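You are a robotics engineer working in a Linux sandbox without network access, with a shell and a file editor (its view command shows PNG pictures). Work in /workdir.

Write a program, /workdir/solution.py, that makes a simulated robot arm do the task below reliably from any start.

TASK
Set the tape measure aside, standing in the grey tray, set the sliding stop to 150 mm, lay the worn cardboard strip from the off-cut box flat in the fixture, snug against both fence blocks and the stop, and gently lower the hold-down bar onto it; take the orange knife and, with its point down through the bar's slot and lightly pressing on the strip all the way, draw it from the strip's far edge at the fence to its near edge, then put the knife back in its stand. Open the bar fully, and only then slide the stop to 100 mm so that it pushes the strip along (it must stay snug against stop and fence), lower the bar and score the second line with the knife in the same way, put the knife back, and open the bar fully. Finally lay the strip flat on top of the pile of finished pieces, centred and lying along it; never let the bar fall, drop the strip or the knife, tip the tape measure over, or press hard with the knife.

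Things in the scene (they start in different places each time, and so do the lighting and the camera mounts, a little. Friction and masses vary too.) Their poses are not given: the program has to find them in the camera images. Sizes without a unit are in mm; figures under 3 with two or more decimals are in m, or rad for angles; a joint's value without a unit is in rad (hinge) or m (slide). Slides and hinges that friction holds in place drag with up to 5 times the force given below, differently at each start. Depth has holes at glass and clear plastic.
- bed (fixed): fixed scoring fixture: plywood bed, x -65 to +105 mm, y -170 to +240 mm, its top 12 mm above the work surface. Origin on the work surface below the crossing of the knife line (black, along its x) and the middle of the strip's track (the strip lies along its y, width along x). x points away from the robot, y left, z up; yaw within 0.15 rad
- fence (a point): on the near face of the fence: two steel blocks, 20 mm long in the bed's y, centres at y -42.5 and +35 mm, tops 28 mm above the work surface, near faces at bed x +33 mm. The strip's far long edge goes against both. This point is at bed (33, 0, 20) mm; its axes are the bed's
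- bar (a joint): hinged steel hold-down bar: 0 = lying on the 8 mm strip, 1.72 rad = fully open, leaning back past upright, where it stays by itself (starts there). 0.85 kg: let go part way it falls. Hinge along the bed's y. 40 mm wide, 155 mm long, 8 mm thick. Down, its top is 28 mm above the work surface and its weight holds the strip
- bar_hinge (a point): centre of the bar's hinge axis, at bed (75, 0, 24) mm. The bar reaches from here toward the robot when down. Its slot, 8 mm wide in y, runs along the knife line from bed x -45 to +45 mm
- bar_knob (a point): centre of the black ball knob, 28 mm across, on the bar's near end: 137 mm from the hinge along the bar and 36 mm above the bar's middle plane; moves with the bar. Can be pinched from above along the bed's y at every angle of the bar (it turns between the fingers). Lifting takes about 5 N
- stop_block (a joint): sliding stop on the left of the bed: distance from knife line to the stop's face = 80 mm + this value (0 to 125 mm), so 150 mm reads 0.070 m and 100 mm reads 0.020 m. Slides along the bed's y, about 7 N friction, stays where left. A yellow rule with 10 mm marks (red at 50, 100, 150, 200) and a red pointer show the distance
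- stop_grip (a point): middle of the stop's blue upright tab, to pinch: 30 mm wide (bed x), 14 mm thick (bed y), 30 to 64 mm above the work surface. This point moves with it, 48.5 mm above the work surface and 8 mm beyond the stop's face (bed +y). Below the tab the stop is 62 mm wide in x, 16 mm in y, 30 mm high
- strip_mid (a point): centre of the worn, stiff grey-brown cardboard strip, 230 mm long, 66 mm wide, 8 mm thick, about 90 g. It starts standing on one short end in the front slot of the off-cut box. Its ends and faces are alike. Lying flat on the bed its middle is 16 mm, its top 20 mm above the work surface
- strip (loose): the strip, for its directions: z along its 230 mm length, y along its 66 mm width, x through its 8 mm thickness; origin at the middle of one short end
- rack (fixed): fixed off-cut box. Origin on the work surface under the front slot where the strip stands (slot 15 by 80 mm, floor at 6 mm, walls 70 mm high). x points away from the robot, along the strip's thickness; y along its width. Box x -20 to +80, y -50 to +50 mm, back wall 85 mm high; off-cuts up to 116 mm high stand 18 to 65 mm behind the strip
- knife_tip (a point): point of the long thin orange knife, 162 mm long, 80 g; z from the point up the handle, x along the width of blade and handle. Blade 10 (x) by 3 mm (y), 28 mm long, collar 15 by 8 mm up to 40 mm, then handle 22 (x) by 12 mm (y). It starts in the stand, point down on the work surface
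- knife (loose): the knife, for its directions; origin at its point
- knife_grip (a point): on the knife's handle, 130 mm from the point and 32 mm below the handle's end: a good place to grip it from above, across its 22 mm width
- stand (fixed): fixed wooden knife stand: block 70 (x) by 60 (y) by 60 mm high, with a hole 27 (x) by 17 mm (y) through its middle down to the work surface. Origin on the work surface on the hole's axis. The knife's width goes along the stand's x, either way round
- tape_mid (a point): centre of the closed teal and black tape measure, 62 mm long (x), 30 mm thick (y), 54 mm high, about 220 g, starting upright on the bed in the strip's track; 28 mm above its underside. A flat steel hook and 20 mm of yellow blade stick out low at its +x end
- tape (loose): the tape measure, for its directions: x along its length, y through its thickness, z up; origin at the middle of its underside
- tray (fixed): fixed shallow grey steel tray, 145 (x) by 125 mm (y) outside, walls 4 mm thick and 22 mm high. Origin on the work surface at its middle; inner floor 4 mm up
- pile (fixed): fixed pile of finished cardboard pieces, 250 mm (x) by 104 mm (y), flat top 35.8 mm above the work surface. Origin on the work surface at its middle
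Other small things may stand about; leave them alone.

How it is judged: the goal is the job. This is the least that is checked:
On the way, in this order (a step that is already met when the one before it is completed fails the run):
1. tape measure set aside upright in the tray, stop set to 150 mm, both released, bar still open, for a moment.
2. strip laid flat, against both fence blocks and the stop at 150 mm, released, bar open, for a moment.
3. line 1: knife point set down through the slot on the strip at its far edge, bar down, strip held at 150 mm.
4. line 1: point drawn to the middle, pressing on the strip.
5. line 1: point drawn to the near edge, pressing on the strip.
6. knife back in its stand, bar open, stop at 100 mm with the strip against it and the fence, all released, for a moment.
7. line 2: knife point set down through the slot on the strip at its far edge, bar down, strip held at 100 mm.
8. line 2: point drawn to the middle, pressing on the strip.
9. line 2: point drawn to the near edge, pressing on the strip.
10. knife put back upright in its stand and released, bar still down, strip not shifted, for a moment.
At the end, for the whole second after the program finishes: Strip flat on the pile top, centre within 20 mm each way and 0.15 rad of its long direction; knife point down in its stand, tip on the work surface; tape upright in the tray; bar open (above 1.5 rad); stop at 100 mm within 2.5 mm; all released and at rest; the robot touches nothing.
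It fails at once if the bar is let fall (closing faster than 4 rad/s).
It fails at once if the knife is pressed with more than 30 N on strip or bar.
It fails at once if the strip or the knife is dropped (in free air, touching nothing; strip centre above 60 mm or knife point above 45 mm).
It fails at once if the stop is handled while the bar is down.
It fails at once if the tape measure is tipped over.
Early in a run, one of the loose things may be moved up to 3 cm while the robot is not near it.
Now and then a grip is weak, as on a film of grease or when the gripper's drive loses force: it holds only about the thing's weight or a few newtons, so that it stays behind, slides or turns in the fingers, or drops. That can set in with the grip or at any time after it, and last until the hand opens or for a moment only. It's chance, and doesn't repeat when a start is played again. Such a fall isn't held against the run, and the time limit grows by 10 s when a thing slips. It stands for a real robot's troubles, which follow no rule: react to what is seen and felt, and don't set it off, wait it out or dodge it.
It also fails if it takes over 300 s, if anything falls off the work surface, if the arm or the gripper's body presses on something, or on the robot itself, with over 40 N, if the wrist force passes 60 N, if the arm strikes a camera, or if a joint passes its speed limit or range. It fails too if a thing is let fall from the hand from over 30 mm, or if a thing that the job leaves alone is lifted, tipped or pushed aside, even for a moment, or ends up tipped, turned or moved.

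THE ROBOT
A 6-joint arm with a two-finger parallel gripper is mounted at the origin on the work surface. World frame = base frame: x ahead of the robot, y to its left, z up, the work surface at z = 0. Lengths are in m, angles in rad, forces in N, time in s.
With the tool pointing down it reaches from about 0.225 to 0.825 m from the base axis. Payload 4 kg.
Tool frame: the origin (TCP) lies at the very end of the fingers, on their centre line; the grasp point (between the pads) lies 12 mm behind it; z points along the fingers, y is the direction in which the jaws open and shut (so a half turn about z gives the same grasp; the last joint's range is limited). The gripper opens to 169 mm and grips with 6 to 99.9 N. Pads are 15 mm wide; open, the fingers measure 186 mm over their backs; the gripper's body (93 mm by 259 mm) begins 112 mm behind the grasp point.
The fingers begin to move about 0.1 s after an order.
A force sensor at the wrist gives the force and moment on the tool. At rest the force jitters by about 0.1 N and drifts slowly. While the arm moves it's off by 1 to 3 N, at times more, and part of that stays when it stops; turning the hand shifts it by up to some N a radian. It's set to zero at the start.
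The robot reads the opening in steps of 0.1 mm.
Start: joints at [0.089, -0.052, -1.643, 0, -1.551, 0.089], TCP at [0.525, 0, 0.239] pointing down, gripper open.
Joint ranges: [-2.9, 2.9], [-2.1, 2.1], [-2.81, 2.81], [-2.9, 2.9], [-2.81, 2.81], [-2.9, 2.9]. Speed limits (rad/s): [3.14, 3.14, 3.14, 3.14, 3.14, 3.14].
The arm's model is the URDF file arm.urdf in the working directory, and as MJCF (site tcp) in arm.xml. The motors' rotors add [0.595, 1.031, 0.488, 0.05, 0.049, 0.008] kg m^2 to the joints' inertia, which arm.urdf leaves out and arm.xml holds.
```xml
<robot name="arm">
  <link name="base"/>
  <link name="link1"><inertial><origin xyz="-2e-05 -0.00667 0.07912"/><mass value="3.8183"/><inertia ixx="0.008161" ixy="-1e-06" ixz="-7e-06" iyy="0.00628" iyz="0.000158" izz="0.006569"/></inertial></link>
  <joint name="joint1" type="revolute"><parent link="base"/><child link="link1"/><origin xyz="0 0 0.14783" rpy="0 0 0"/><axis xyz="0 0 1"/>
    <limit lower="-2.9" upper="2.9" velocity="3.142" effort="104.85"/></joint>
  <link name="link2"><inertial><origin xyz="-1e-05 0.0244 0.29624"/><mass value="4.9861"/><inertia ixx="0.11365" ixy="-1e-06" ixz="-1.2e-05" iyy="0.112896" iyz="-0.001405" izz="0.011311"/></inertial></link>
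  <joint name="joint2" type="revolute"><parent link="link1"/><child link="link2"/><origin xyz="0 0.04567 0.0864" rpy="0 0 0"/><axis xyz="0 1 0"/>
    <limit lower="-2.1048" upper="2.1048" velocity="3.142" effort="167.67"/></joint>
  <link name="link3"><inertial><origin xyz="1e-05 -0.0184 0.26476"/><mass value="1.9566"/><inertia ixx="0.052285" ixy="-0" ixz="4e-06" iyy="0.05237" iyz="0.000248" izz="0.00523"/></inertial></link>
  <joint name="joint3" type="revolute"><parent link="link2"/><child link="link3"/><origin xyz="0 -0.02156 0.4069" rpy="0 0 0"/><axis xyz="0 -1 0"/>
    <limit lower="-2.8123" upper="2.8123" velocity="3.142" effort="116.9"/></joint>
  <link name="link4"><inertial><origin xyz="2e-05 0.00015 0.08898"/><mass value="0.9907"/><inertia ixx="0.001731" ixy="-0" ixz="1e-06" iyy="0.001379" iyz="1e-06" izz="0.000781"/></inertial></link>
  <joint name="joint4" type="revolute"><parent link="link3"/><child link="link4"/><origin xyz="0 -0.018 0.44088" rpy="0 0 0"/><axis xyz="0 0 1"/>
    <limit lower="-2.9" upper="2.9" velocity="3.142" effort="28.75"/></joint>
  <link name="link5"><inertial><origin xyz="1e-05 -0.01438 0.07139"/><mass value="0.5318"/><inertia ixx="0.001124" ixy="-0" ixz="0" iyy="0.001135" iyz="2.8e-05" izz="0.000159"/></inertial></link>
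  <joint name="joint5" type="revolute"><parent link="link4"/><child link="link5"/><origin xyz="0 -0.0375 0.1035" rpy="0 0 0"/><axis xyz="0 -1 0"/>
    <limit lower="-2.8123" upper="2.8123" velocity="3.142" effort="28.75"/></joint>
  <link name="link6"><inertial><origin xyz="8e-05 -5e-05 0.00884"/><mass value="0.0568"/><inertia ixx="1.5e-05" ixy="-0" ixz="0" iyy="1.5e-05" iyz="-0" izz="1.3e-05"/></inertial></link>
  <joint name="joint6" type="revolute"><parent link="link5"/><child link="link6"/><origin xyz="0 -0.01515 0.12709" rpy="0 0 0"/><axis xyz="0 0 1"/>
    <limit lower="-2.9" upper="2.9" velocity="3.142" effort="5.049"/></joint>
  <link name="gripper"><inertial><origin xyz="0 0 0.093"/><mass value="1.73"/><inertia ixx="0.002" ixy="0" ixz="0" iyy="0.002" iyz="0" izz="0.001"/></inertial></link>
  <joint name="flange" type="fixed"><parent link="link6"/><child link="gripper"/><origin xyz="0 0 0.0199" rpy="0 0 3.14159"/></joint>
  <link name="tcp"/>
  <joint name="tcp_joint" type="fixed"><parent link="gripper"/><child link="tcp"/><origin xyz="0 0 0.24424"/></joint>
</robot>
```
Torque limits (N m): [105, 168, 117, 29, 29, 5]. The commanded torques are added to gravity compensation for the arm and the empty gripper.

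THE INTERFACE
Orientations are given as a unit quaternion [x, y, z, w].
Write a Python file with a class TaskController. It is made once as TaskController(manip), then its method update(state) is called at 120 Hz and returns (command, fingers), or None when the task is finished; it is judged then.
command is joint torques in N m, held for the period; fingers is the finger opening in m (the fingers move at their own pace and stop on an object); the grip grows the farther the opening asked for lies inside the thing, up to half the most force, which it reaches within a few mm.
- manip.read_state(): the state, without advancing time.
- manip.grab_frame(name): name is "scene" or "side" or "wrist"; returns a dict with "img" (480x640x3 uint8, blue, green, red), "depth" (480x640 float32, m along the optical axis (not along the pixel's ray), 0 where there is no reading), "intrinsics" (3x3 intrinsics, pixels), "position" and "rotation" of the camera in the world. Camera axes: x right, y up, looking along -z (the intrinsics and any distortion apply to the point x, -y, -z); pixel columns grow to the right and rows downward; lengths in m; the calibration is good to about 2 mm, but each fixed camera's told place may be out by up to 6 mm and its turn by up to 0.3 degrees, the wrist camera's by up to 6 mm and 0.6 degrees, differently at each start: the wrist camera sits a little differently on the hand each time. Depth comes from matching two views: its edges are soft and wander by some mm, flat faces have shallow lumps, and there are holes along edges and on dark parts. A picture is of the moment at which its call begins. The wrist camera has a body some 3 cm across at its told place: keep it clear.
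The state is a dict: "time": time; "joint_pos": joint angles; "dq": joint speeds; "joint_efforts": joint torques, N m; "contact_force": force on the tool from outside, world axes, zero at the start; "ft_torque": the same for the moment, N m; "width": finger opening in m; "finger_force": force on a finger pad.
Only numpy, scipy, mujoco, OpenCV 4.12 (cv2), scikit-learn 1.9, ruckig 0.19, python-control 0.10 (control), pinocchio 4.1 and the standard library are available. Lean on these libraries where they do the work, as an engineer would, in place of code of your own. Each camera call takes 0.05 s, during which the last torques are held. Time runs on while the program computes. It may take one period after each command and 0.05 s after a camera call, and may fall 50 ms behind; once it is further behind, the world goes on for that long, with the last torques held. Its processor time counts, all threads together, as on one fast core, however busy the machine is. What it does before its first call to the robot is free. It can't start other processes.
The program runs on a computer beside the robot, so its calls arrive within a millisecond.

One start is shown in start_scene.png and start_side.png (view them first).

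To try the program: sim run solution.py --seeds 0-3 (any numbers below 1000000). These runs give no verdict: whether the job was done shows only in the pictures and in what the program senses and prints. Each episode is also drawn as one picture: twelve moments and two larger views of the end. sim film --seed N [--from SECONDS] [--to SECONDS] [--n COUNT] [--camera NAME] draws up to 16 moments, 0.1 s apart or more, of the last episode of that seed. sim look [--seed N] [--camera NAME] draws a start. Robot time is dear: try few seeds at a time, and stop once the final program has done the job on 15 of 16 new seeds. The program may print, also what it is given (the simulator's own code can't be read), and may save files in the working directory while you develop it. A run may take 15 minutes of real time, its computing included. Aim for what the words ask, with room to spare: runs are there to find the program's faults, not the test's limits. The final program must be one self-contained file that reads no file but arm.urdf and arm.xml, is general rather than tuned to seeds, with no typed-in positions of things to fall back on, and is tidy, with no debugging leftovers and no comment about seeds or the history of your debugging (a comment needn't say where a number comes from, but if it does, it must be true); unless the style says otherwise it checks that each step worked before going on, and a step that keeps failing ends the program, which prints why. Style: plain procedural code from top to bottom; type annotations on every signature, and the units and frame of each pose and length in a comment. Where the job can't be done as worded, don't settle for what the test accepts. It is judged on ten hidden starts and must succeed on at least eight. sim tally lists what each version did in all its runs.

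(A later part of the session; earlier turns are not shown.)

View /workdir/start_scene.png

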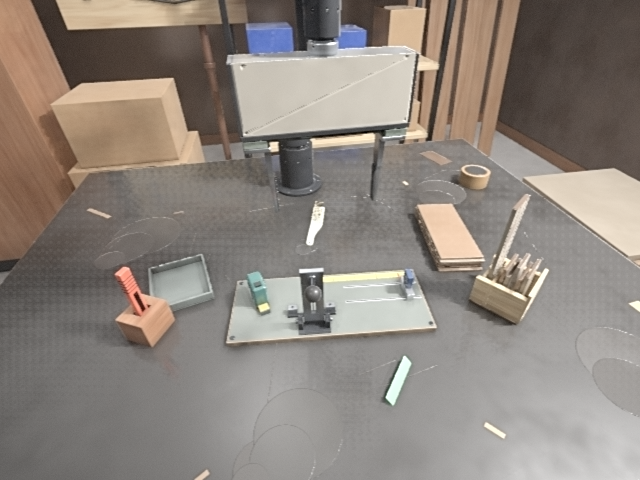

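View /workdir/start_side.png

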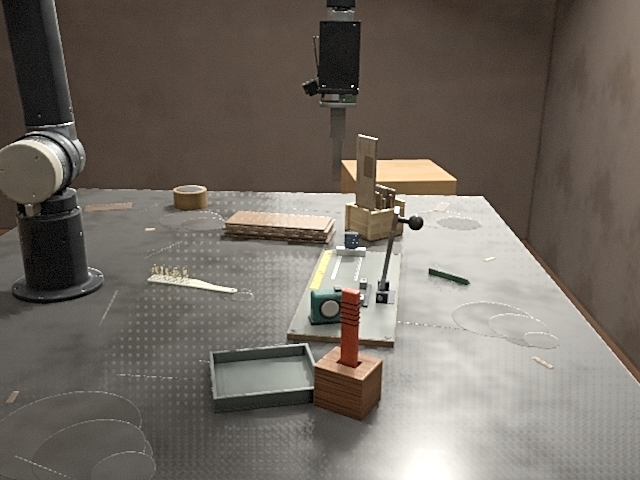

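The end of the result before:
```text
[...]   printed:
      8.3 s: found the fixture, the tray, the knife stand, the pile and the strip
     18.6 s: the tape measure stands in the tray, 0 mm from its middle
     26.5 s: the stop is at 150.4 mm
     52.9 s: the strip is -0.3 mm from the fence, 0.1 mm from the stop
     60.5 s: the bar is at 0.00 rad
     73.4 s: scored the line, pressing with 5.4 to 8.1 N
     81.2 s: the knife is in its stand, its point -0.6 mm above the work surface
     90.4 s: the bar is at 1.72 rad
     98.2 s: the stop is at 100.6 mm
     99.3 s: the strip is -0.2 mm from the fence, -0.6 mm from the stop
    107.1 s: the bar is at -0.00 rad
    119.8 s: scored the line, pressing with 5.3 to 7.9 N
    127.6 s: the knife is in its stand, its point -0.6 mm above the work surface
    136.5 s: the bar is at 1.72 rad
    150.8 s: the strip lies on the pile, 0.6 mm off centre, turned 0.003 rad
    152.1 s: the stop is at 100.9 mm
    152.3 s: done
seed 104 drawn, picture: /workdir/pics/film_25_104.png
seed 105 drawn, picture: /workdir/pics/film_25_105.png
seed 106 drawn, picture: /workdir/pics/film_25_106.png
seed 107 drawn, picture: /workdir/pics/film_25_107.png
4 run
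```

```bash
cd /workdir && sim film --seed 105 --from 27 --to 64 --n 16; sim film --seed 105 --from 29 --to 44 --n 16 --camera side
```

```text
picture: /workdir/pics/part_4_105.png
picture: /workdir/pics/part_5_105.png
```

View /workdir/pics/part_4_105.png

View /workdir/pics/part_5_105.png

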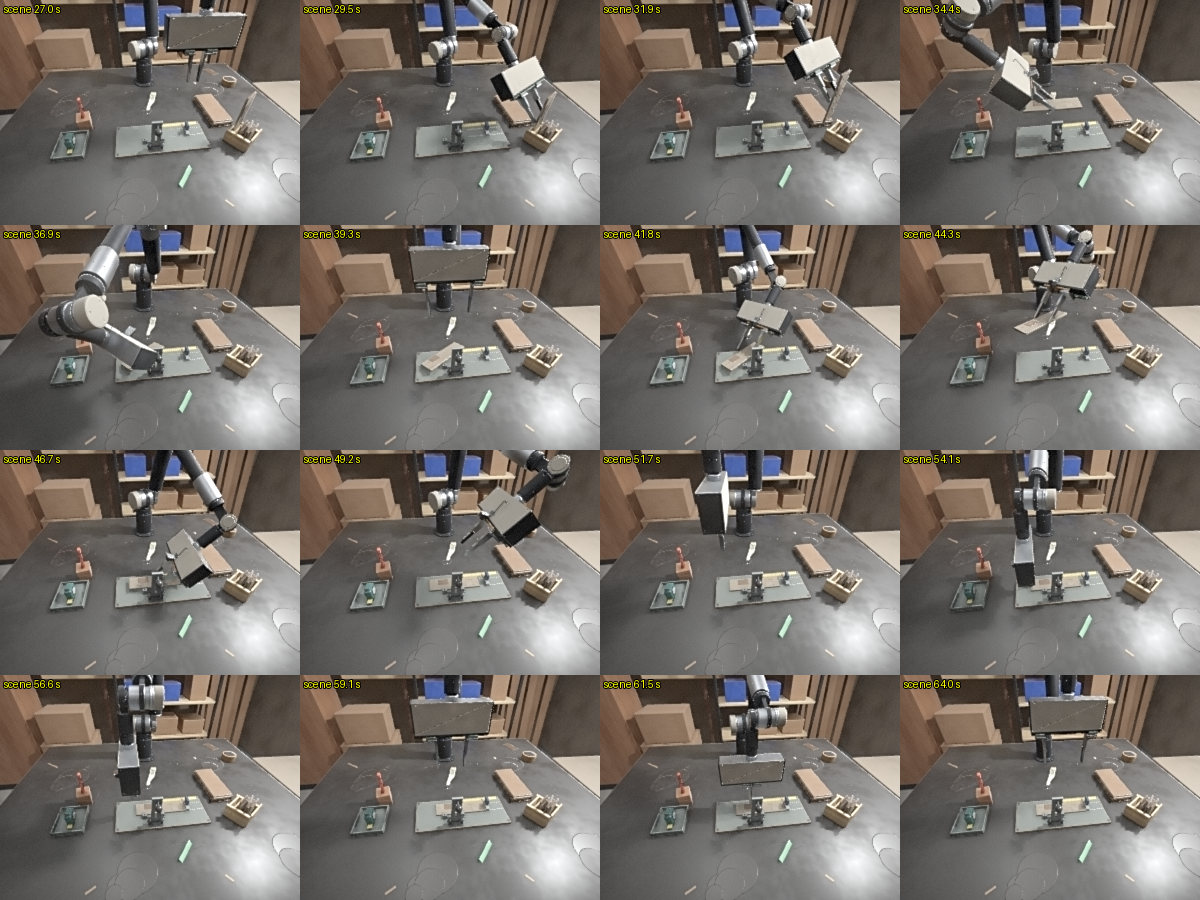

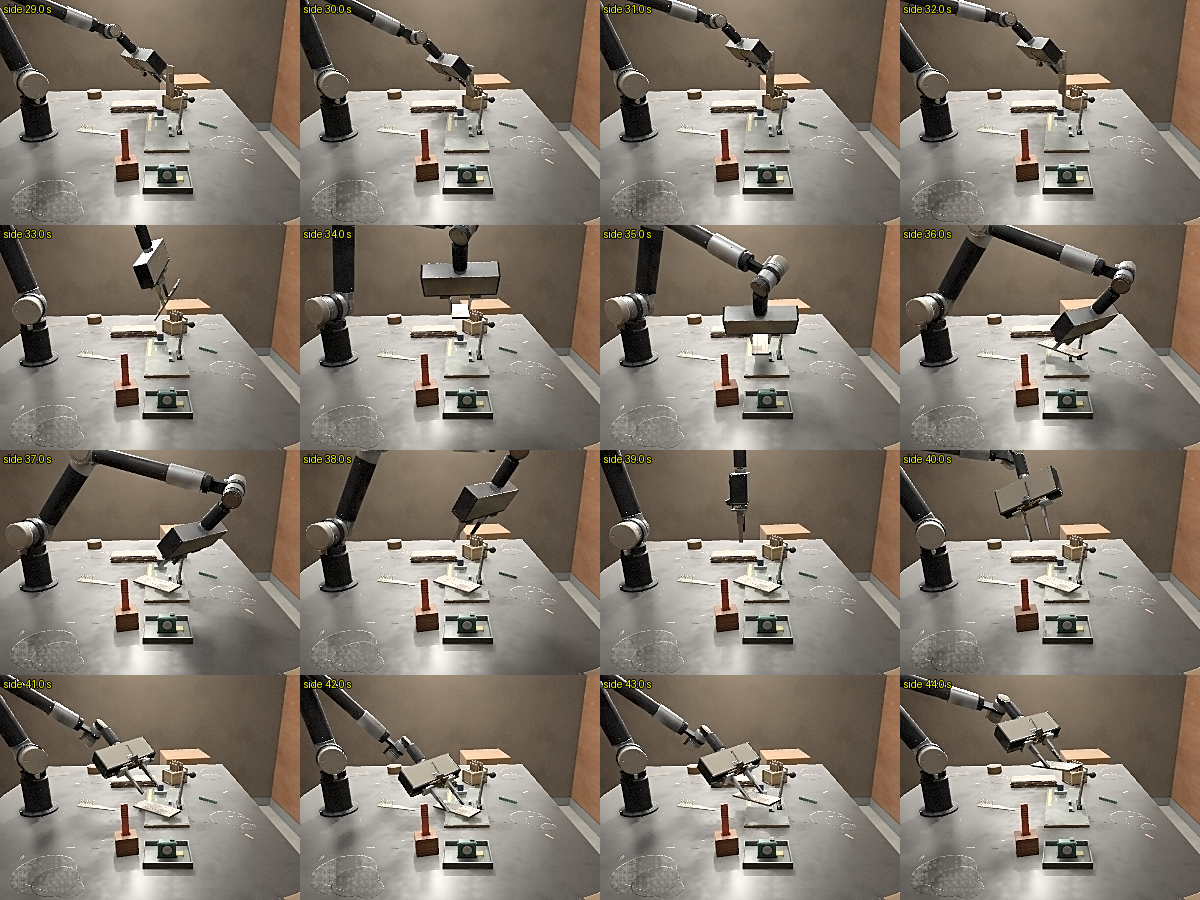

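```bash
cd /workdir && cat dev/lib.py; ls dev/data; cat dev/t7.py | head -30
```

```text
import sys,glob,pickle,time; sys.path.insert(0,'.')
from solution import *
import matplotlib; matplotlib.use('Agg'); import matplotlib.pyplot as plt
np.set_printoptions(suppress=True,precision=4,linewidth=160)
def frames(r): return sorted(glob.glob(glob.glob('dev/data/*'+r)[0]+'/f*.pkl'))
def load(r,t):
    f=pickle.load(open(min(frames(r),key=lambda n:abs(float(n[-10:-4])-t)),'rb'));return develop(f,f['mount']),forward(f['q']),f
def br(p): return None if p is None else np.round(np.r_[p[:3,3],Rotation.from_matrix(p[:3,:3]).as_rotvec()]*1e3,1).tolist()
def run(g):
    try:
        while True: next(g)
    except StopIteration as e: return e.value
def scene_of(r):
    F=[pickle.load(open(n,'rb')) for n in frames(r)[:7]]
    class M:
        i=0
        def grab_frame(s,n): s.i+=1; return F[s.i-1]
    rb=Robot(M(),dict(time=0,joint_pos=F[0]['q'],dq=np.zeros(6),width=.169),F[0]['q'].copy(),.169)
    import solution
    tr=solution.travel
    def no(*a,**k):
        return True
        yield
    solution.travel=no; sc=run(survey(rb)); solution.travel=tr
    return sc
p1_1799224820852.pkl
r225496859
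r225644035
r225644069
r225644073
r26698_998d
r26698_9ee8
r26698_f5fe
r26698_f7d3
r26942_adba
r27143_0fa7
r27143_46f1
r27287_060c
r27607_3bea
r27607_ac8e
from lib import *
import solution
for r in ('f5fe','9ee8','998d','f7d3'):
    sc=scene_of(r);out=[];print(r,len(sc.tall))
    for x,y,yaw in product((-.03,0,.028),(-.145,-.1,-.06),(-.85,-.5,0,.5,.85)):
        tape=sc.bed@at(x,y,.012,yaw);got={}
        def fake(options,purpose): got['o']=next(options,None); raise JobError('x')
        solution.first=fake;t0=time.process_time()
        try: run(move_tape(Robot(None,{},np.zeros(6),0),sc,tape))
        except JobError: pass
        if got['o'] is None: out.append(f'NONE{x,y,yaw}');continue
        g,p=got['o'];level=carrying_level(0.031, [(sc.stand, 0.085, STAND_TOP + 0.008)])
        way=[raised(q,level(q[:3,3])-q[2,3]) for q in between(tape,p,25)]
        out.append(f"{'S' if p[2,3]>.01 else 'D'}{np.arctan2(g[2,0],g[0,0]):.1f}:{min(room(q@g,.055,sc.tall)[0] for q in (tape,*way,p))*1e3:.0f}")
    print(' '.join(out),round(time.process_time()-t0,2))
    # the stop, over its range
    for y in (.1,.15,.18,.205): print(y,[round(room(sc.bed@hand(0,y+.008,TAB_MIDDLE,0,t)@at(z=.012),.034,sc.tall)[0]*1e3) for t in (0,.2,.4,.6)],end=' ')
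    print()
```

```bash
cd /workdir && cat > dev/t8.py <<'E'
from lib import *
def boxpts(pose,lo,hi):
    g=np.stack(np.meshgrid(*[np.linspace(a,b,max(2,int((b-a)/.006)+2)) for a,b in zip(lo,hi)]),-1).reshape(-1,3);return transform(pose,g)
def sw(a,b,h=.22):
    a=raised(a,max(0,h-a[2,3]));b=raised(b,max(0,h-b[2,3]));qa,qb=solve(a),solve(b)
    if qa is None or qb is None: return None
    P=[forward(q) for q in np.linspace(qa,qb,40)]
    for p,l in zip(P,np.linspace(a[2,3],b[2,3],40)): p[2,3]=l
    return P
for r in ('998d','9ee8','f5fe','f7d3','adba','0fa7','46f1','060c','ac8e'):
    sc=scene_of(r)
    bar=np.vstack([boxpts(sc.bed@at(*HINGE,pitch=1.69),(-.155,-.02,-.004),(0,.02,.004)),boxpts(at(*knob_centre(sc.bed,1.69)),(-.012,)*3,(.012,)*3)])
    knife=boxpts(sc.stand,(-.011,-.014,.06),(.011,.014,.162));rk=sc.tall[near(sc.tall,sc.strip_spot,.15)];rack=rk[rk[:,2]<.122];rack=rack[~near(rack,sc.strip_spot,.04)|(rack[:,2]<.08)]
    O=np.vstack([bar,knife,rack])
    def ev(a,b,g):
        P=sw(a@g,b@g)
        if P is None: return '--'
        return f"{min(box_distance(transform(g@inverse(p),O),(-STRIP_SIZE/2,STRIP_SIZE/2)) for p in P)*1e3:.0f}/{min(min(room(p,.066,O)) for p in P)*1e3:.0f}"
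    s=sc.strip_spot;yw=np.arctan2(s[1],s[0])
    st=at(s[0],s[1],.193,yw)@at(-.05)@at(pitch=-np.pi/2)
    bed=sc.bed@at(0,0,.016,np.pi/2);H=at(yaw=np.pi);pile=on_pile(sc)
    print(r,'rack>bed',[ev(st,bed@t,strip_grasp(0,-np.pi/4)) for t in(np.eye(4),H)],
      'bed>bed',[ev(bed@t,bed@t@H,strip_grasp(0,k*np.pi/4)) for t in(np.eye(4),H) for k in(1,-1)],
      'bed>pile',[ev(bed@t,pile@u,strip_grasp(0,k*np.pi/4)) for t in(np.eye(4),H) for u in(np.eye(4),H) for k in(1,-1)])
E
python dev/t8.py 2>&1 | grep -v found
```

```text
998d rack>bed ['51/63', '51/63'] bed>bed ['67/63', '67/63', '67/63', '67/63'] bed>pile ['67/63', '67/63', '54/63', '49/63', '49/63', '54/63', '59/63', '67/63']
9ee8 rack>bed ['52/63', '53/63'] bed>bed ['67/63', '67/63', '67/63', '67/63'] bed>pile ['67/63', '67/63', '54/63', '46/63', '46/63', '54/63', '55/63', '67/63']
f5fe rack>bed ['50/63', '50/63'] bed>bed ['67/63', '67/63', '67/63', '67/63'] bed>pile ['67/63', '67/63', '57/63', '43/63', '43/63', '57/63', '52/63', '67/63']
f7d3 rack>bed ['47/63', '50/63'] bed>bed ['67/63', '67/63', '67/63', '67/63'] bed>pile ['67/63', '67/63', '48/63', '40/63', '40/63', '48/63', '51/63', '67/63']
adba rack>bed ['37/63', '50/63'] bed>bed ['67/63', '67/63', '67/63', '67/63'] bed>pile ['67/63', '67/63', '42/62', '38/63', '38/63', '42/62', '51/63', '67/63']
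0fa7 rack>bed ['48/63', '48/63'] bed>bed ['67/63', '67/63', '67/63', '67/63'] bed>pile ['67/63', '67/63', '54/63', '41/63', '41/63', '54/63', '51/63', '67/63']
46f1 rack>bed ['40/63', '49/63'] bed>bed ['67/63', '67/63', '67/63', '67/63'] bed>pile ['67/63', '67/63', '41/62', '38/63', '38/63', '41/62', '50/63', '67/63']
060c rack>bed ['45/63', '45/63'] bed>bed ['67/63', '67/63', '67/63', '67/63'] bed>pile ['67/63', '67/63', '54/63', '48/63', '48/63', '54/63', '57/63', '67/63']
ac8e rack>bed ['44/63', '48/63'] bed>bed ['67/63', '67/63', '67/63', '67/63'] bed>pile ['67/63', '67/63', '53/63', '41/63', '41/63', '53/63', '51/63', '67/63']
```

```bash
cd /workdir && cp solution.py dev/v_before_lay_fix.py && PYTHONPATH=dev python - <<'E'
from ed import Ed
e=Ed()
e.rep('''type Box = tuple[Array, Array]  # lowest and highest corner, m
''','''type Box = tuple[Array, Array]  # lowest and highest corner, m
type Places = list[tuple[Pose, float]]  # poses (m, world) to lay the strip at, each with a cost as for ranked()
''')
e.rep('''def between(start: Pose, end: Pose, count: int)''','''def angle_between(one: Pose, other: Pose) -> float:
    """The turn (rad) from one pose to another in the same frame."""
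    return float(Rotation.from_matrix(other[:3, :3] @ one[:3, :3].T).magnitude())


def between(start: Pose, end: Pose, count: int)''')
e.rep('''    turn = Rotation.from_matrix(goal[:3, :3] @ start[:3, :3].T).magnitude()
    count = 4 + int(np.linalg.norm(goal[:3, 3] - start[:3, 3]) / 0.03 + turn / 0.15)
''','''    count = 4 + int(np.linalg.norm(goal[:3, 3] - start[:3, 3]) / 0.03 + angle_between(start, goal) / 0.15)
''')
e.cut("def resting_places(","def choose_strip_grip(",'''def laying_grasp(grasp: Pose) -> Pose:
    """The tool's pose to lay the strip down with when it is held by grasp, both in the strip's frame.

    If the strip has swung far round in the fingers, the surface it is laid on turns it back.
    """
    laying = strip_grasp(0.0, np.clip(np.arctan2(grasp[2, 0], grasp[0, 0]), -0.87, 0.87))
    laying[0, 3] = grasp[0, 3]
    return laying


def resting_places(places: Places, grasp: Pose, obstacles: Array) -> Iterator[Pose]:
    """Those of places that the strip can be laid at, best first; grasp is the tool's pose in the strip's frame."""
    options = []
    for place, cost in places:
        pose = place @ laying_grasp(grasp)
        options.append((place, cost, [pose, raised(pose, 0.06), raised(pose, STRIP_CRUISE_HEIGHT - pose[2, 3])]))
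    return ranked(options, STRIP_OPENING, obstacles)


def both_ways(place: Pose, cost: float = 0.0) -> Places:
    """The strip's pose place with either end first."""
    return [(place, cost), (place @ at(yaw=np.pi), cost)]


def on_pile(scene: Scene) -> Pose:
    """Pose of the strip when it is centred on the pile."""
    return raised(scene.pile, PILE_TOP + STRIP_SIZE[2] / 2)


''')
e.rep('''def choose_strip_grip(scene: Scene, strip: Pose, view: View, places: list[tuple[Pose, float]],
                      obstacles: Array) -> tuple[Pose, Pose]:''','''def choose_strip_grip(scene: Scene, strip: Pose, view: View, places: Places, obstacles: Array) -> tuple[Pose, Pose]:''')
e.rep('''def lay_strip(robot: Robot, scene: Scene, load: Load, places: list[tuple[Pose, float]],
              obstacles: Array) -> Steps[None]:
    """Carry the held strip to one of places, or to the pile if it is held awkwardly, and lower it there."""
''','''def lay_strip(robot: Robot, scene: Scene, load: Load, places: Places, obstacles: Array) -> Steps[None]:
    """Carry the held strip to one of places, or to the pile if it is held awkwardly, and lower it there."""
    chosen: Places = []  # the place being made for, which is kept for as long as it suits the grasp
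''')
e.cut("        goal = first(chain(resting_places(places, load.grasp","    raise JobError(\"the strip keeps slipping",'''        place = first(chain(resting_places(chosen, load.grasp, obstacles), resting_places(places, load.grasp, obstacles),
                            resting_places(both_ways(on_pile(scene)), load.grasp, scene.tall)), "lay the strip down")
        chosen, goal = [(place, 0.0)], place @ laying_grasp(load.grasp)
        above = raised(goal, 0.06)
        if np.linalg.norm(above[:3, 3] - here[:3, 3]) > 0.01 or angle_between(here, above) > 0.08:
            yield from travel(robot, above, STRIP_CRUISE_HEIGHT, speed, halt)
            continue
        yield from move(robot, raised(goal, 0.006), 0.08, pressed(robot, 12.0))
        if tool(robot)[2, 3] < goal[2, 3] + 0.009:
            yield from touch_down(robot, tool(robot)[2, 3] - goal[2, 3] + 0.003, 3.0)
            yield from relax(robot)
            return
        report(robot, "the strip met something on its way down: trying another place")
        yield from move(robot, above, CAREFUL)
        chosen, places = [], [option for option in places if option[0] is not place]
''')
e.rep('''def move_strip(robot: Robot, scene: Scene, strip: Pose, view: View, places: list[tuple[Pose, float]],
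               obstacles: Array) -> Steps[None]:
    """One try at taking the strip from its pose strip, seen in view, to one of places (pose, cost)."""''','''def move_strip(robot: Robot, scene: Scene, strip: Pose, view: View, places: Places, obstacles: Array) -> Steps[None]:
    """One try at taking the strip from its pose strip, seen in view, to one of places."""''')
e.cut("    # Bed frame y (m) to lay","    tips = BED_TOP",'''    places: Places = []
    for y in (0.006, -0.008, 0.02, 0.031, -0.022, -0.036):  # m, bed frame, of the strip's middle
        if y + STRIP_SIZE[0] / 2 < setting - 0.003:
            places += both_ways(scene.bed @ at(-0.002, y, BED_TOP + STRIP_SIZE[2] / 2, np.pi / 2), -0.1 * y)
''')
e.rep("view, [(on_pile(scene), 0.0)], scene.tall)","view, both_ways(on_pile(scene)), scene.tall)")
e.save()
E
awk 'length>120{print FILENAME": "FNR": "length}' solution.py; sed -n '/^def lay_strip/,/^def strip_gaps/p' solution.py; cat dev/faults.py; cat dev/fa.py dev/fb.py
```

```text
solution.py: 1232: 121
def lay_strip(robot: Robot, scene: Scene, load: Load, places: Places, obstacles: Array) -> Steps[None]:
    """Carry the held strip to one of places, or to the pile if it is held awkwardly, and lower it there."""
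    chosen: Places = []  # the place being made for, which is kept for as long as it suits the grasp
    for _ in range(3 * ATTEMPTS):
        if not (yield from check_load(robot, load)):
            return
        here, halt = forward(robot.target), either(weakened(robot), pressed(robot, 15.0))
        strip, speed = here @ inverse(load.grasp), 0.35 if firm(robot) else 0.1
        if scene.strip_in_rack:
            shortfall = RACK_WALL + 0.008 + STRIP_SIZE[0] / 2 - strip[2, 3]
            if shortfall > 0.004:
                yield from move(robot, raised(here, shortfall), min(speed, CAREFUL), halt)
            elif (yield from move(robot, at(*(0.05 * strip[:3, 2])) @ here, min(speed, CAREFUL), halt)):
                scene.strip_in_rack = False
            continue
        place = first(chain(resting_places(chosen, load.grasp, obstacles), resting_places(places, load.grasp, obstacles),
                            resting_places(both_ways(on_pile(scene)), load.grasp, scene.tall)), "lay the strip down")
        chosen, goal = [(place, 0.0)], place @ laying_grasp(load.grasp)
        above = raised(goal, 0.06)
        if np.linalg.norm(above[:3, 3] - here[:3, 3]) > 0.01 or angle_between(here, above) > 0.08:
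            yield from travel(robot, above, STRIP_CRUISE_HEIGHT, speed, halt)
            continue
        yield from move(robot, raised(goal, 0.006), 0.08, pressed(robot, 12.0))
        if tool(robot)[2, 3] < goal[2, 3] + 0.009:
            yield from touch_down(robot, tool(robot)[2, 3] - goal[2, 3] + 0.003, 3.0)
            yield from relax(robot)
            return
        report(robot, "the strip met something on its way down: trying another place")
        yield from move(robot, above, CAREFUL)
        chosen, places = [], [option for option in places if option[0] is not place]
    raise JobError("the strip keeps slipping or catching")


def move_strip(robot: Robot, scene: Scene, strip: Pose, view: View, places: Places, obstacles: Array) -> Steps[None]:
    """One try at taking the strip from its pose strip, seen in view, to one of places."""
    pose, grasp = choose_strip_grip(scene, strip, view, places, obstacles)
    robot.opening = STRIP_OPENING
    if scene.strip_in_rack:
        lift = strip[:3, 0] * (RACK_WALL + 0.008 - RACK_FLOOR)
        yield from move(robot, pose @ at(z=-0.04), FAST)
    else:
        lift = np.array([0.0, 0.0, 0.07])
        yield from travel(robot, pose @ at(z=-0.04), STRIP_CRUISE_HEIGHT)
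    if not (yield from pick_up(robot, pose, STRIP_SIZE[1], at(*lift) @ pose)):
        return
    yield from lay_strip(robot, scene, Load(STRIP_SIZE[1], grasp, see_held_strip), places, obstacles)
    if not scene.strip_in_rack:
        scene.strip_spot = tool(robot)[:3, 3]
    yield from release(robot, STRIP_OPENING)
    yield from move(robot, forward(robot.target) @ at(z=-0.05), CAREFUL)


def strip_gaps(bed: Pose, strip: Pose, setting: float) -> tuple[float, float] | None:
"""Development only: inject finger faults into a shortened job."""
import sys; sys.path.insert(0,'/workdir/dev')
import wrap, numpy as np
S=wrap.S
def make(faults, job):
    """faults: list of (width, nth firm grip of that width, delay, mode); mode: drop | loose | grease | blip"""
    class TaskController(wrap.TaskController):
        def __init__(s,manip):
            super().__init__(manip); s.c.job=job(s.c.robot); s.count={}; s.t0=None; s.on=None; s.todo=list(faults)
        def update(s,st):
            t=st['time']; st2=dict(st)
            if s.on and s.on[3]=='grease' and abs(st['width']-s.on[0])<.003: st2['finger_force']=50.
            out=super().update(st2)
            if out is None: return None
            if s.t0 is None and st['finger_force']>45 and out[1]<st['width']:
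                w=min((.014,.022,.0268,.030,.065),key=lambda x:abs(x-st['width'])); s.count[w]=s.count.get(w,0)+1; s.t0=t; s.cur=(w,s.count[w])
            if out[1]>st['width']+.002:
                s.t0=None
                if s.on: print(f'   [fault over {t:.2f}]'); s.on=None
            if s.t0 is not None and not s.on:
                for f in s.todo:
                    if f[:2]==s.cur and t-s.t0>=f[2]:
                        s.on=f; s.ton=t; s.todo.remove(f); print(f'   [FAULT {f} at {t:.2f} tcp {np.round(S.tool(s.c.robot)[:3,3],3)}]'); break
            if s.on:
                true={.014:.014,.022:.022,.0268:.028,.030:.030,.065:.066}[s.on[0]]
                if s.on[3]=='drop':
                    if t-s.ton<.5: return out[0],true+.02
                    s.on=None
                elif s.on[3]=='blip' and t-s.ton>.06: s.on=None
                elif s.on[3]=='long' and t-s.ton>.3: s.on=None
                elif s.on[0]==.065 and t-s.ton>.6 and s.on[3]=='out': s.on=None
                else: return out[0],true+.0004
            return out
    return TaskController
def knife_trip(robot,scene):
    """take the knife toward the bed and back, without cutting"""
    def fake(robot,scene,load,start):
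        return True
        yield
    S.draw_knife=fake
    yield from S.score_line(robot,scene)
def strip_job(robot,knife=2,stack=True):
    scene=yield from S.survey(robot)
    yield from S.put_tape_aside(robot,scene)
    view=yield from S.set_stop(robot,scene,.15)
    points=S.surface_points(view)
    scene.fixture = points[(points[:, 2] > S.BED_TOP + 0.003) & S.near(points, scene.bed[:3, 3], 0.23)]
    scene.tall = scene.tall[~S.near(scene.tall, scene.strip_spot, 0.06) | (scene.tall[:, 2] < S.RACK_CONTENTS)]
    yield from S.seat_strip(robot,scene,.15)
    if knife:
        yield from S.swing_bar(robot,scene,0.)
        for _ in range(knife): yield from knife_trip(robot,scene)
        yield from S.swing_bar(robot,scene,S.BAR_OPEN)
    if stack: yield from S.stack_strip(robot,scene)
    S.report(robot,'test done')
import sys; sys.path.insert(0,'/workdir/dev')
from faults import *
TaskController=make([(.030,1,1.5,'loose'),(.065,1,3.6,'drop'),(.022,1,2.0,'loose'),(.022,3,2.2,'drop'),(.065,3,2.4,'drop')],strip_job)
import sys; sys.path.insert(0,'/workdir/dev')
from faults import *
TaskController=make([(.065,1,1.15,'drop'),(.065,2,2.3,'drop'),(.065,4,2.6,'drop')],lambda r:strip_job(r,0))
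```

```bash
cd /workdir && PYTHONPATH=dev python - <<'E'
from ed import Ed
e=Ed()
e.rep('''        place = first(chain(resting_places(chosen, load.grasp, obstacles), resting_places(places, load.grasp, obstacles),
''','''        place = first(chain(resting_places(chosen, load.grasp, obstacles),
                            resting_places(places, load.grasp, obstacles),
''')
e.rep("touch_down(robot, tool(robot)[2, 3] - goal[2, 3] + 0.003, 3.0)","touch_down(robot, 0.009, 3.0)")
e.save()
E
cat > dev/fe.py <<'E'
import sys; sys.path.insert(0,'/workdir/dev')
from faults import *
TaskController=make([(.065,1,4.4,'long'),(.065,2,2.6,'drop')],lambda r:strip_job(r,0))
E
cat > dev/ff.py <<'E'
import sys; sys.path.insert(0,'/workdir/dev')
from faults import *
TaskController=make([],lambda r:strip_job(r,0))
E
sim run dev/ff.py --seeds 105 2>&1 | tail -20; sim run dev/fe.py --seeds 105 2>&1 | tail -30
```

```text
seed 105: ran (62.92 s, 0.92 s of it while the program computed)
  peaks (forces smoothed over 0.04 s; joint_speed as a share of its limit): {'wrist_N': 13.16, 'joint_speed': 0.68}
  printed:
    /workdir/dev/data/r28229_0fcd
      8.4 s: found the fixture, the tray, the knife stand, the pile and the strip
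     18.4 s: the tape measure stands in the tray, 1 mm from its middle
     26.6 s: the stop is at 150.1 mm
     47.4 s: the strip is 0.3 mm from the fence, 0.8 mm from the stop
     61.6 s: the strip lies on the pile, 0.3 mm off centre, turned 0.001 rad
     61.6 s: test done
seed 105 drawn, picture: /workdir/pics/film_26_105.png
1 run
seed 105: ran (96.34 s, 1.39 s of it while the program computed)
  peaks (forces smoothed over 0.04 s; joint_speed as a share of its limit): {'wrist_N': 13.21, 'joint_speed': 0.68}
  printed:
    /workdir/dev/data/r28294_0dbf
      8.4 s: found the fixture, the tray, the knife stand, the pile and the strip
     18.3 s: the tape measure stands in the tray, 1 mm from its middle
     26.6 s: the stop is at 150.3 mm
       [FAULT (0.065, 1, 4.4, 'long') at 34.35 tcp [ 0.534 -0.012  0.201]]
       [weak at 34.51 f=2.7 w=0.0658]
       [weak ends 34.56 f=0.0]
     35.0 s: the thing has slipped out of the fingers
       [FAULT (0.065, 2, 2.6, 'drop') at 44.06 tcp [ 0.534 -0.     0.135]]
     44.4 s: the thing has slipped out of the fingers
     81.1 s: the strip is 0.3 mm from the fence, 0.6 mm from the stop
     95.0 s: the strip lies on the pile, 0.7 mm off centre, turned 0.004 rad
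     95.0 s: test done
seed 105 drawn, picture: /workdir/pics/film_27_105.png
1 run
```

View /workdir/pics/film_27_105.png

```bash
cd /workdir && python - <<'E'
import sys; sys.path.insert(0,'dev')
from lib import *
for r in ('0fcd','0dbf'):
  print(r)
  for n in frames(r):
    f=pickle.load(open(n,'rb'))
    if f['t']>26: T=forward(f['q']); print(round(f['t'],1),T[:3,3].round(3),T[:3,2].round(2),round(f['width'],4))
E
```

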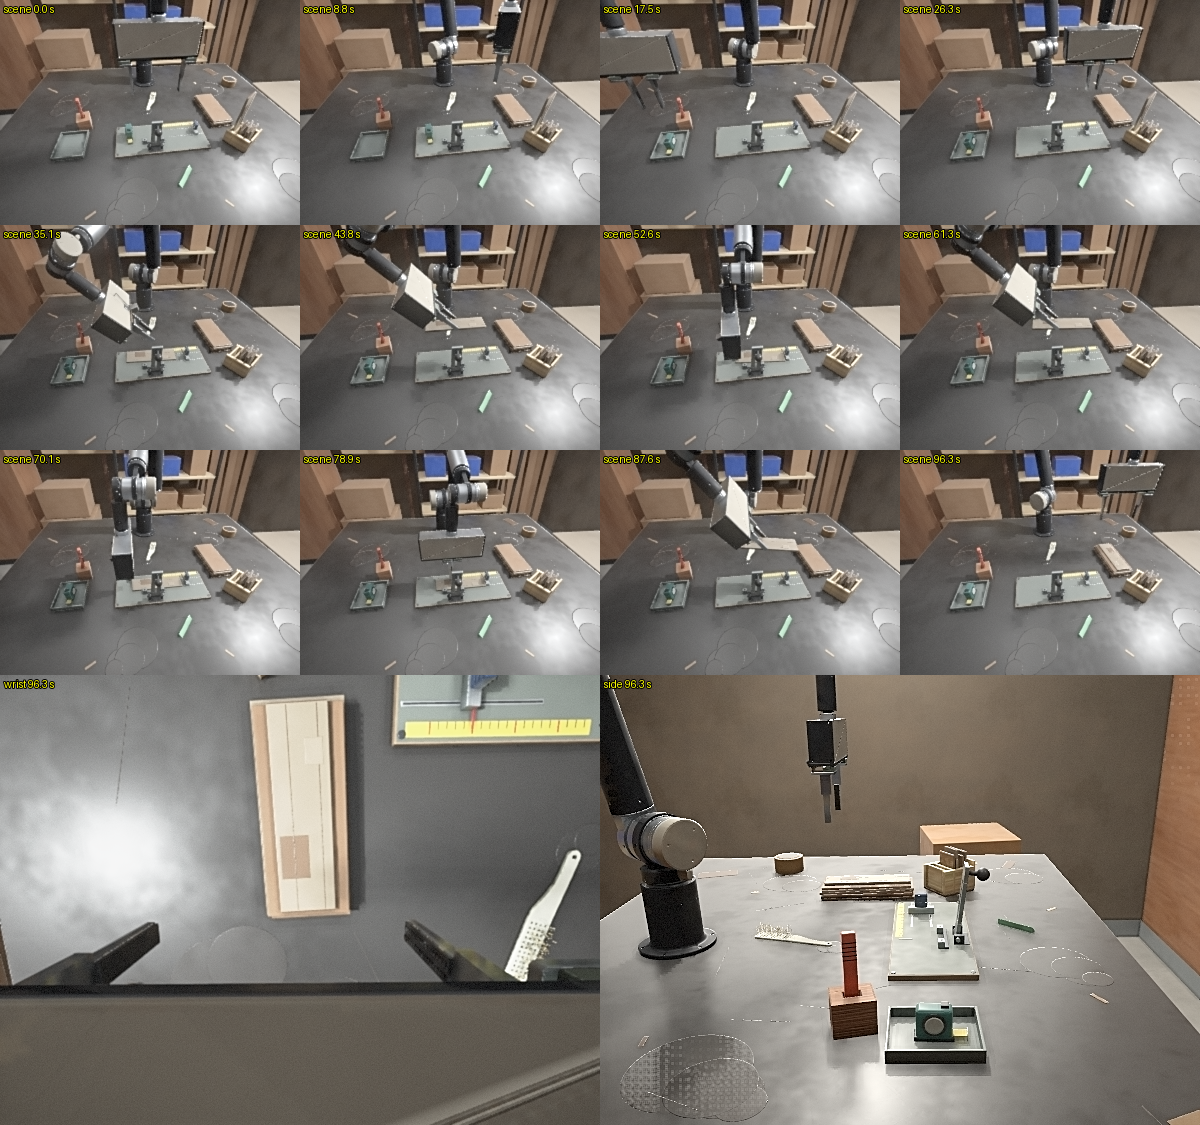

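```text
0fcd
26.6 [0.466 0.166 0.2  ] [ 0.  0. -1.] 0.034
28.1 [0.5   0.286 0.24 ] [ 0.49  0.28 -0.83] 0.034
31.1 [0.586 0.355 0.189] [ 0.58  0.39 -0.71] 0.0644
31.9 [0.545 0.328 0.19 ] [ 0.58  0.39 -0.71] 0.0644
34.7 [ 0.533 -0.01   0.078] [-0.   -0.71 -0.71] 0.0644
39.2 [0.463 0.009 0.215] [ 0. -0. -1.] 0.1691
47.4 [0.463 0.013 0.215] [ 0.  0. -1.] 0.1691
48.0 [0.465 0.042 0.215] [ 0.  0. -1.] 0.1691
53.1 [0.535 0.01  0.087] [ 0.01  0.71 -0.71] 0.0647
57.2 [0.375 0.337 0.102] [ 0.71  0.03 -0.7 ] 0.0647
61.6 [0.304 0.356 0.215] [ 0. -0. -1.] 0.1691
0dbf
26.6 [0.465 0.166 0.2  ] [ 0.  0. -1.] 0.034
28.1 [0.5   0.286 0.24 ] [ 0.49  0.28 -0.83] 0.034
31.0 [0.587 0.354 0.189] [ 0.58  0.39 -0.71] 0.0644
31.8 [0.545 0.328 0.189] [ 0.58  0.39 -0.71] 0.0644
34.7 [ 0.534 -0.013  0.154] [ 0.    0.71 -0.7 ] 0.0664
35.0 [ 0.534 -0.013  0.153] [ 0.    0.71 -0.7 ] 0.0543
37.4 [0.463 0.006 0.215] [ 0.  0. -1.] 0.1691
42.5 [ 0.516 -0.013  0.087] [ 0.03  0.71 -0.71] 0.0645
44.4 [0.534 0.001 0.094] [ 0.    0.71 -0.71] 0.0856
47.8 [0.463 0.019 0.215] [ 0.  0. -1.] 0.1691
55.7 [0.457 0.014 0.215] [ 0.  0. -1.] 0.1691
60.7 [0.525 0.008 0.087] [ 0.06  0.7  -0.71] 0.0645
62.8 [ 0.534 -0.006  0.079] [ 0.    0.72 -0.7 ] 0.0645
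68.0 [0.463 0.01  0.215] [ 0.  0. -1.] 0.1691
75.7 [0.463 0.025 0.215] [ 0.  0. -1.] 0.1691
81.1 [0.464 0.042 0.215] [ 0. -0. -1.] 0.1433
81.4 [0.464 0.042 0.215] [-0. -0. -1.] 0.1689
86.5 [0.536 0.01  0.087] [ 0.    0.71 -0.71] 0.0645
90.6 [0.375 0.337 0.102] [ 0.71  0.03 -0.7 ] 0.0645
95.0 [0.305 0.356 0.215] [ 0. -0. -1.] 0.1691
```

```bash
cd /workdir && for s in $(seq 300 335); do sim look --seed $s --camera scene; done > /tmp/looks.txt 2>&1; head -3 /tmp/looks.txt; python - <<'E'
import re,cv2,numpy as np
fs=re.findall(r'(/workdir/\S+\.png)',open('/tmp/looks.txt').read());print(len(fs),len(set(fs)))
ims=[cv2.imread(f) for f in fs];print(ims[0].shape)
ims=[cv2.resize(i,(640,480))[150:430,60:580] for i in ims];ims=[cv2.resize(i,(390,210),interpolation=cv2.INTER_AREA) for i in ims]
cv2.imwrite('pics/a.png',np.vstack([np.hstack(ims[i:i+4]) for i in range(0,36,4)]))
E
```

```text
picture: /workdir/pics/look_8.png
picture: /workdir/pics/look_9.png
picture: /workdir/pics/look_10.png
36 36
(480, 640, 3)
```

View /workdir/pics/a.png

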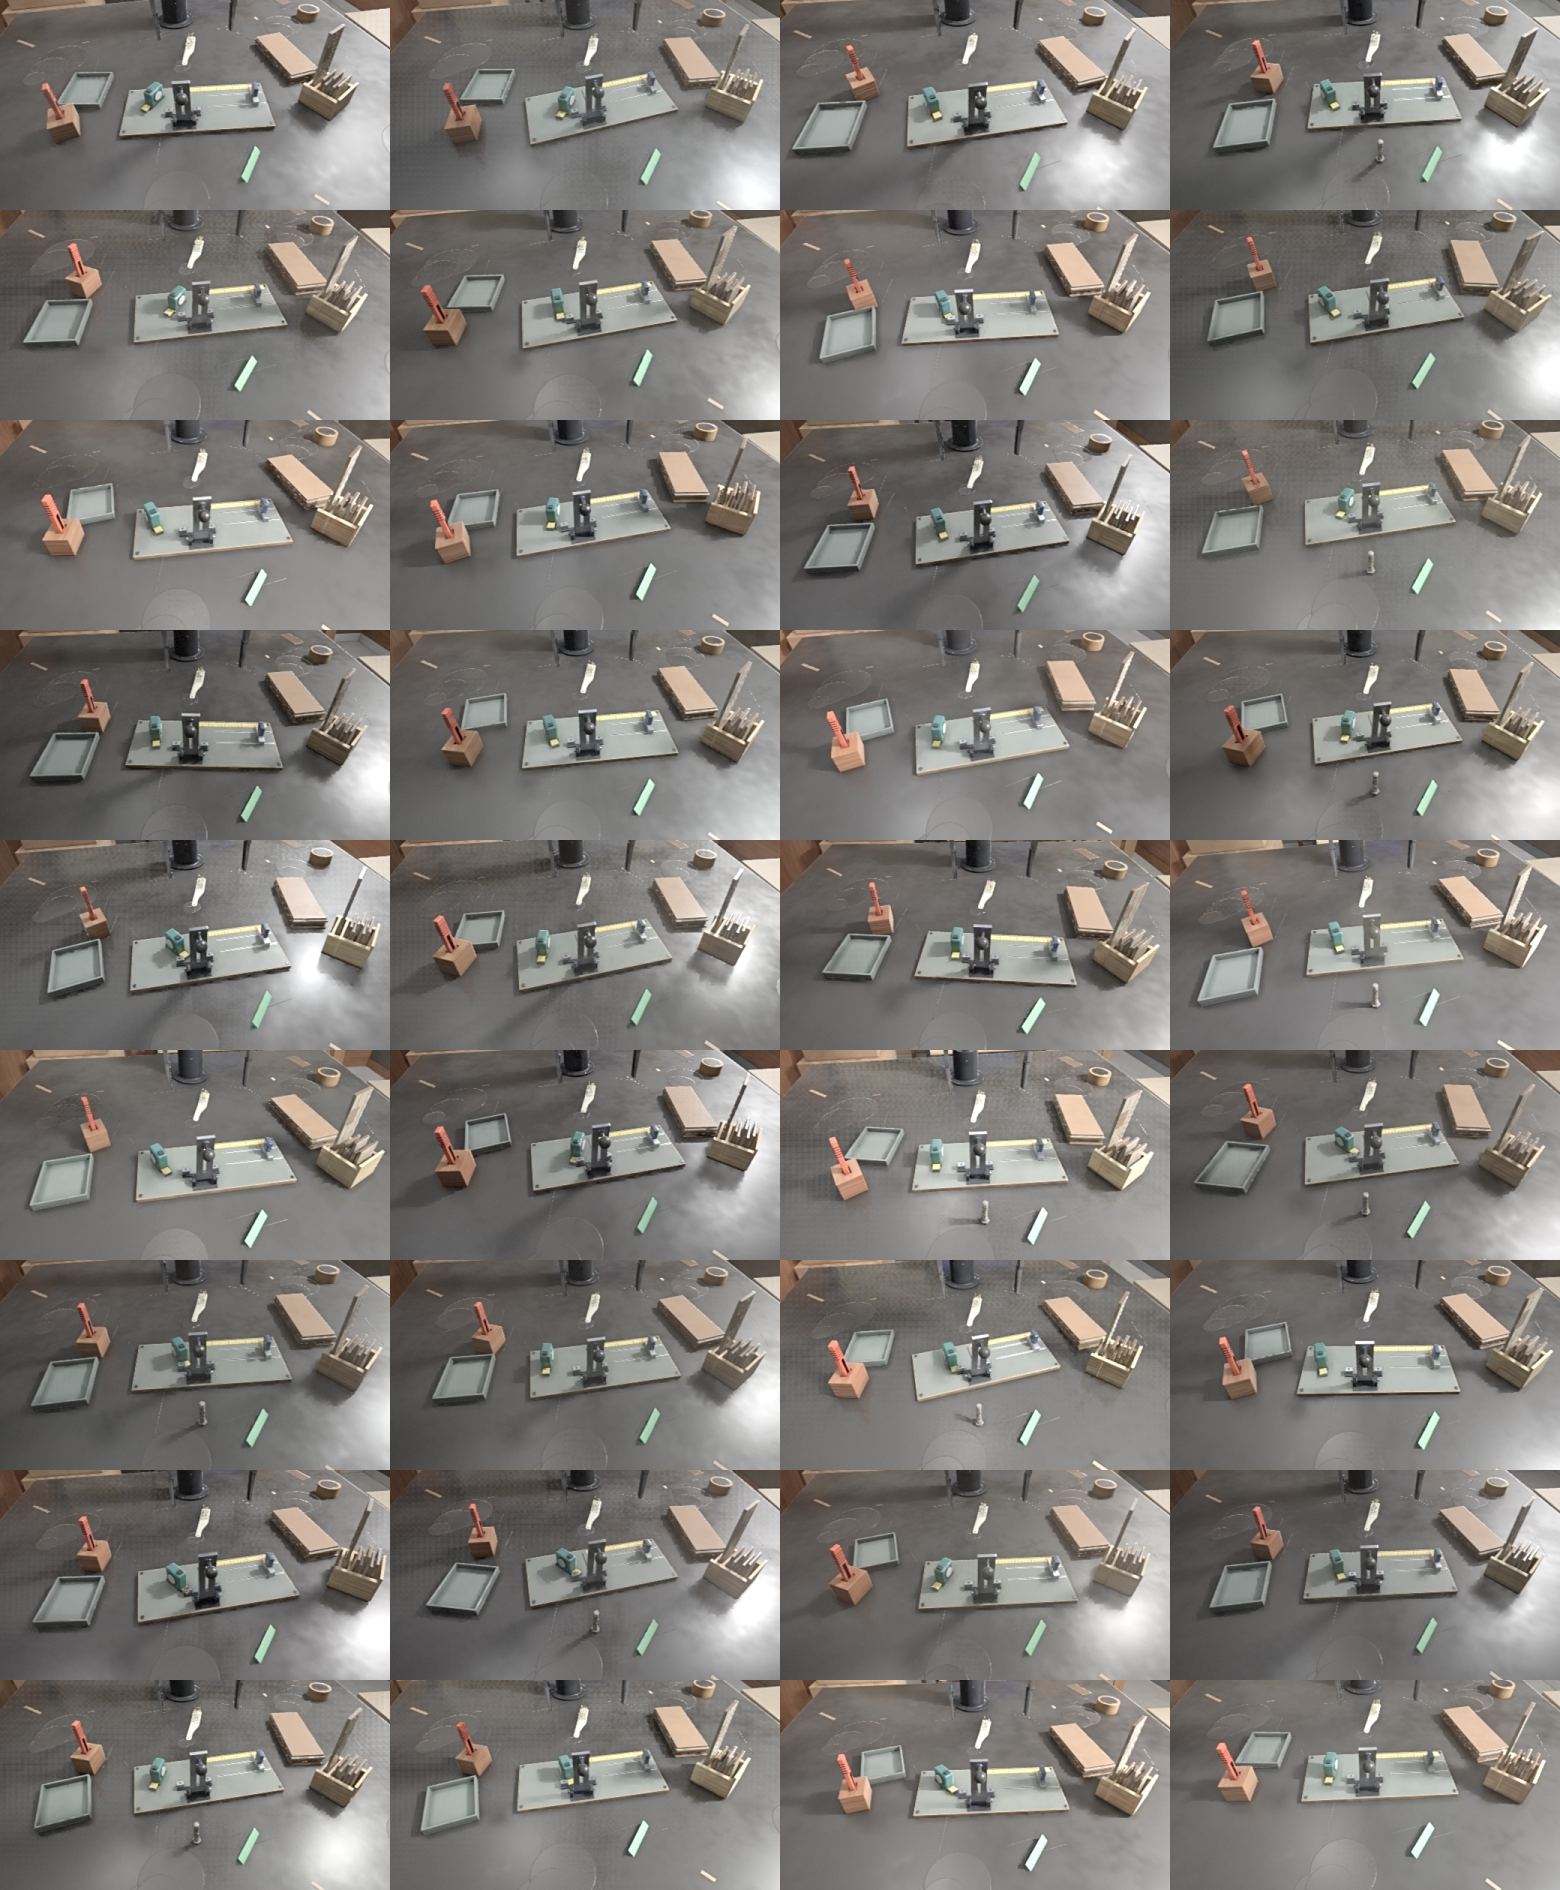

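```bash
cd /workdir && md5sum solution.py && sim run solution.py --seeds 304,306,316,321 2>&1 | tail -130
```

```text
68e05c288de45e8b58a096abff1b0538  solution.py
seed 304: ran (179.17 s, 0.85 s of it while the program computed)
  peaks (forces smoothed over 0.04 s; joint_speed as a share of its limit): {'wrist_N': 15.54, 'joint_speed': 0.69}
  printed:
      8.4 s: found the fixture, the tray, the knife stand, the pile and the strip
     21.7 s: the grip gave way while lifting: putting the thing back
     32.9 s: the tape measure stands in the tray, 1 mm from its middle
     40.8 s: the stop is at 150.6 mm
     74.1 s: the strip is 0.1 mm from the fence, 0.4 mm from the stop
     81.8 s: the bar is at 0.00 rad
     94.6 s: scored the line, pressing with 5.4 to 8.6 N
    102.2 s: the knife is in its stand, its point 0.6 mm above the work surface
    111.4 s: the bar is at 1.72 rad
    119.2 s: the stop is at 100.6 mm
    120.3 s: the strip is -0.0 mm from the fence, -0.2 mm from the stop
    128.0 s: the bar is at 0.00 rad
    132.6 s: the grip gave way while lifting: putting the thing back
    145.6 s: scored the line, pressing with 5.2 to 7.8 N
    153.2 s: the knife is in its stand, its point 0.6 mm above the work surface
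    162.1 s: the bar is at 1.71 rad
    176.4 s: the strip lies on the pile, 1.1 mm off centre, turned 0.003 rad
    177.6 s: the stop is at 100.4 mm
    177.9 s: done
seed 306: ran (160.14 s, 1.22 s of it while the program computed)
  peaks (forces smoothed over 0.04 s; joint_speed as a share of its limit): {'wrist_N': 10.69, 'joint_speed': 0.69}
  printed:
      8.3 s: found the fixture, the tray, the knife stand, the pile and the strip
     18.5 s: the tape measure stands in the tray, 1 mm from its middle
     26.2 s: the stop is at 150.2 mm
     53.1 s: the strip is 0.1 mm from the fence, 0.8 mm from the stop
     60.8 s: the bar is at 0.00 rad
     73.3 s: scored the line, pressing with 5.3 to 8.3 N
     80.8 s: the knife is in its stand, its point 0.5 mm above the work surface
     89.8 s: the bar is at 1.72 rad
     97.6 s: the stop is at 100.3 mm
     98.7 s: the strip is 0.1 mm from the fence, 0.4 mm from the stop
    106.5 s: the bar is at 0.00 rad
    118.9 s: scored the line, pressing with 5.3 to 7.7 N
    126.4 s: the knife is in its stand, its point 0.4 mm above the work surface
    135.1 s: the bar is at 1.72 rad
    140.1 s: the grip gave way while lifting: putting the thing back
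    157.3 s: the strip lies on the pile, 0.5 mm off centre, turned 0.001 rad
    158.6 s: the stop is at 100.7 mm
    158.8 s: done
seed 316: ran (59.14 s, 0.67 s of it while the program computed)
  peaks (forces smoothed over 0.04 s; joint_speed as a share of its limit): {'wrist_N': 15.79, 'joint_speed': 0.68}
  printed:
      8.2 s: found the fixture, the tray, the knife stand, the pile and the strip
     18.4 s: the tape measure stands in the tray, 1 mm from its middle
     57.8 s: giving up: the stop would not go to 150 mm
seed 321: ran (153.54 s, 0.88 s of it while the program computed)
  peaks (forces smoothed over 0.04 s; joint_speed as a share of its limit): {'wrist_N': 14.29, 'joint_speed': 0.68}
  printed:
      8.3 s: found the fixture, the tray, the knife stand, the pile and the strip
     18.5 s: the tape measure stands in the tray, 1 mm from its middle
     26.2 s: the stop is at 150.6 mm
     52.7 s: the strip is 0.0 mm from the fence, 0.3 mm from the stop
     60.4 s: the bar is at 0.00 rad
     73.3 s: scored the line, pressing with 5.4 to 8.1 N
     81.0 s: the knife is in its stand, its point 0.2 mm above the work surface
     90.3 s: the bar is at 1.72 rad
     98.1 s: the stop is at 100.5 mm
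     99.2 s: the strip is 0.0 mm from the fence, -0.0 mm from the stop
    106.9 s: the bar is at 0.00 rad
    119.8 s: scored the line, pressing with 5.3 to 8.6 N
    127.5 s: the knife is in its stand, its point 0.3 mm above the work surface
    136.4 s: the bar is at 1.72 rad
    150.8 s: the strip lies on the pile, 0.9 mm off centre, turned 0.001 rad
    152.0 s: the stop is at 100.5 mm
    152.2 s: done
seed 304 drawn, picture: /workdir/pics/film_31_304.png
seed 306 drawn, picture: /workdir/pics/film_31_306.png
seed 316 drawn, picture: /workdir/pics/film_31_316.png
seed 321 drawn, picture: /workdir/pics/film_31_321.png
4 run
```

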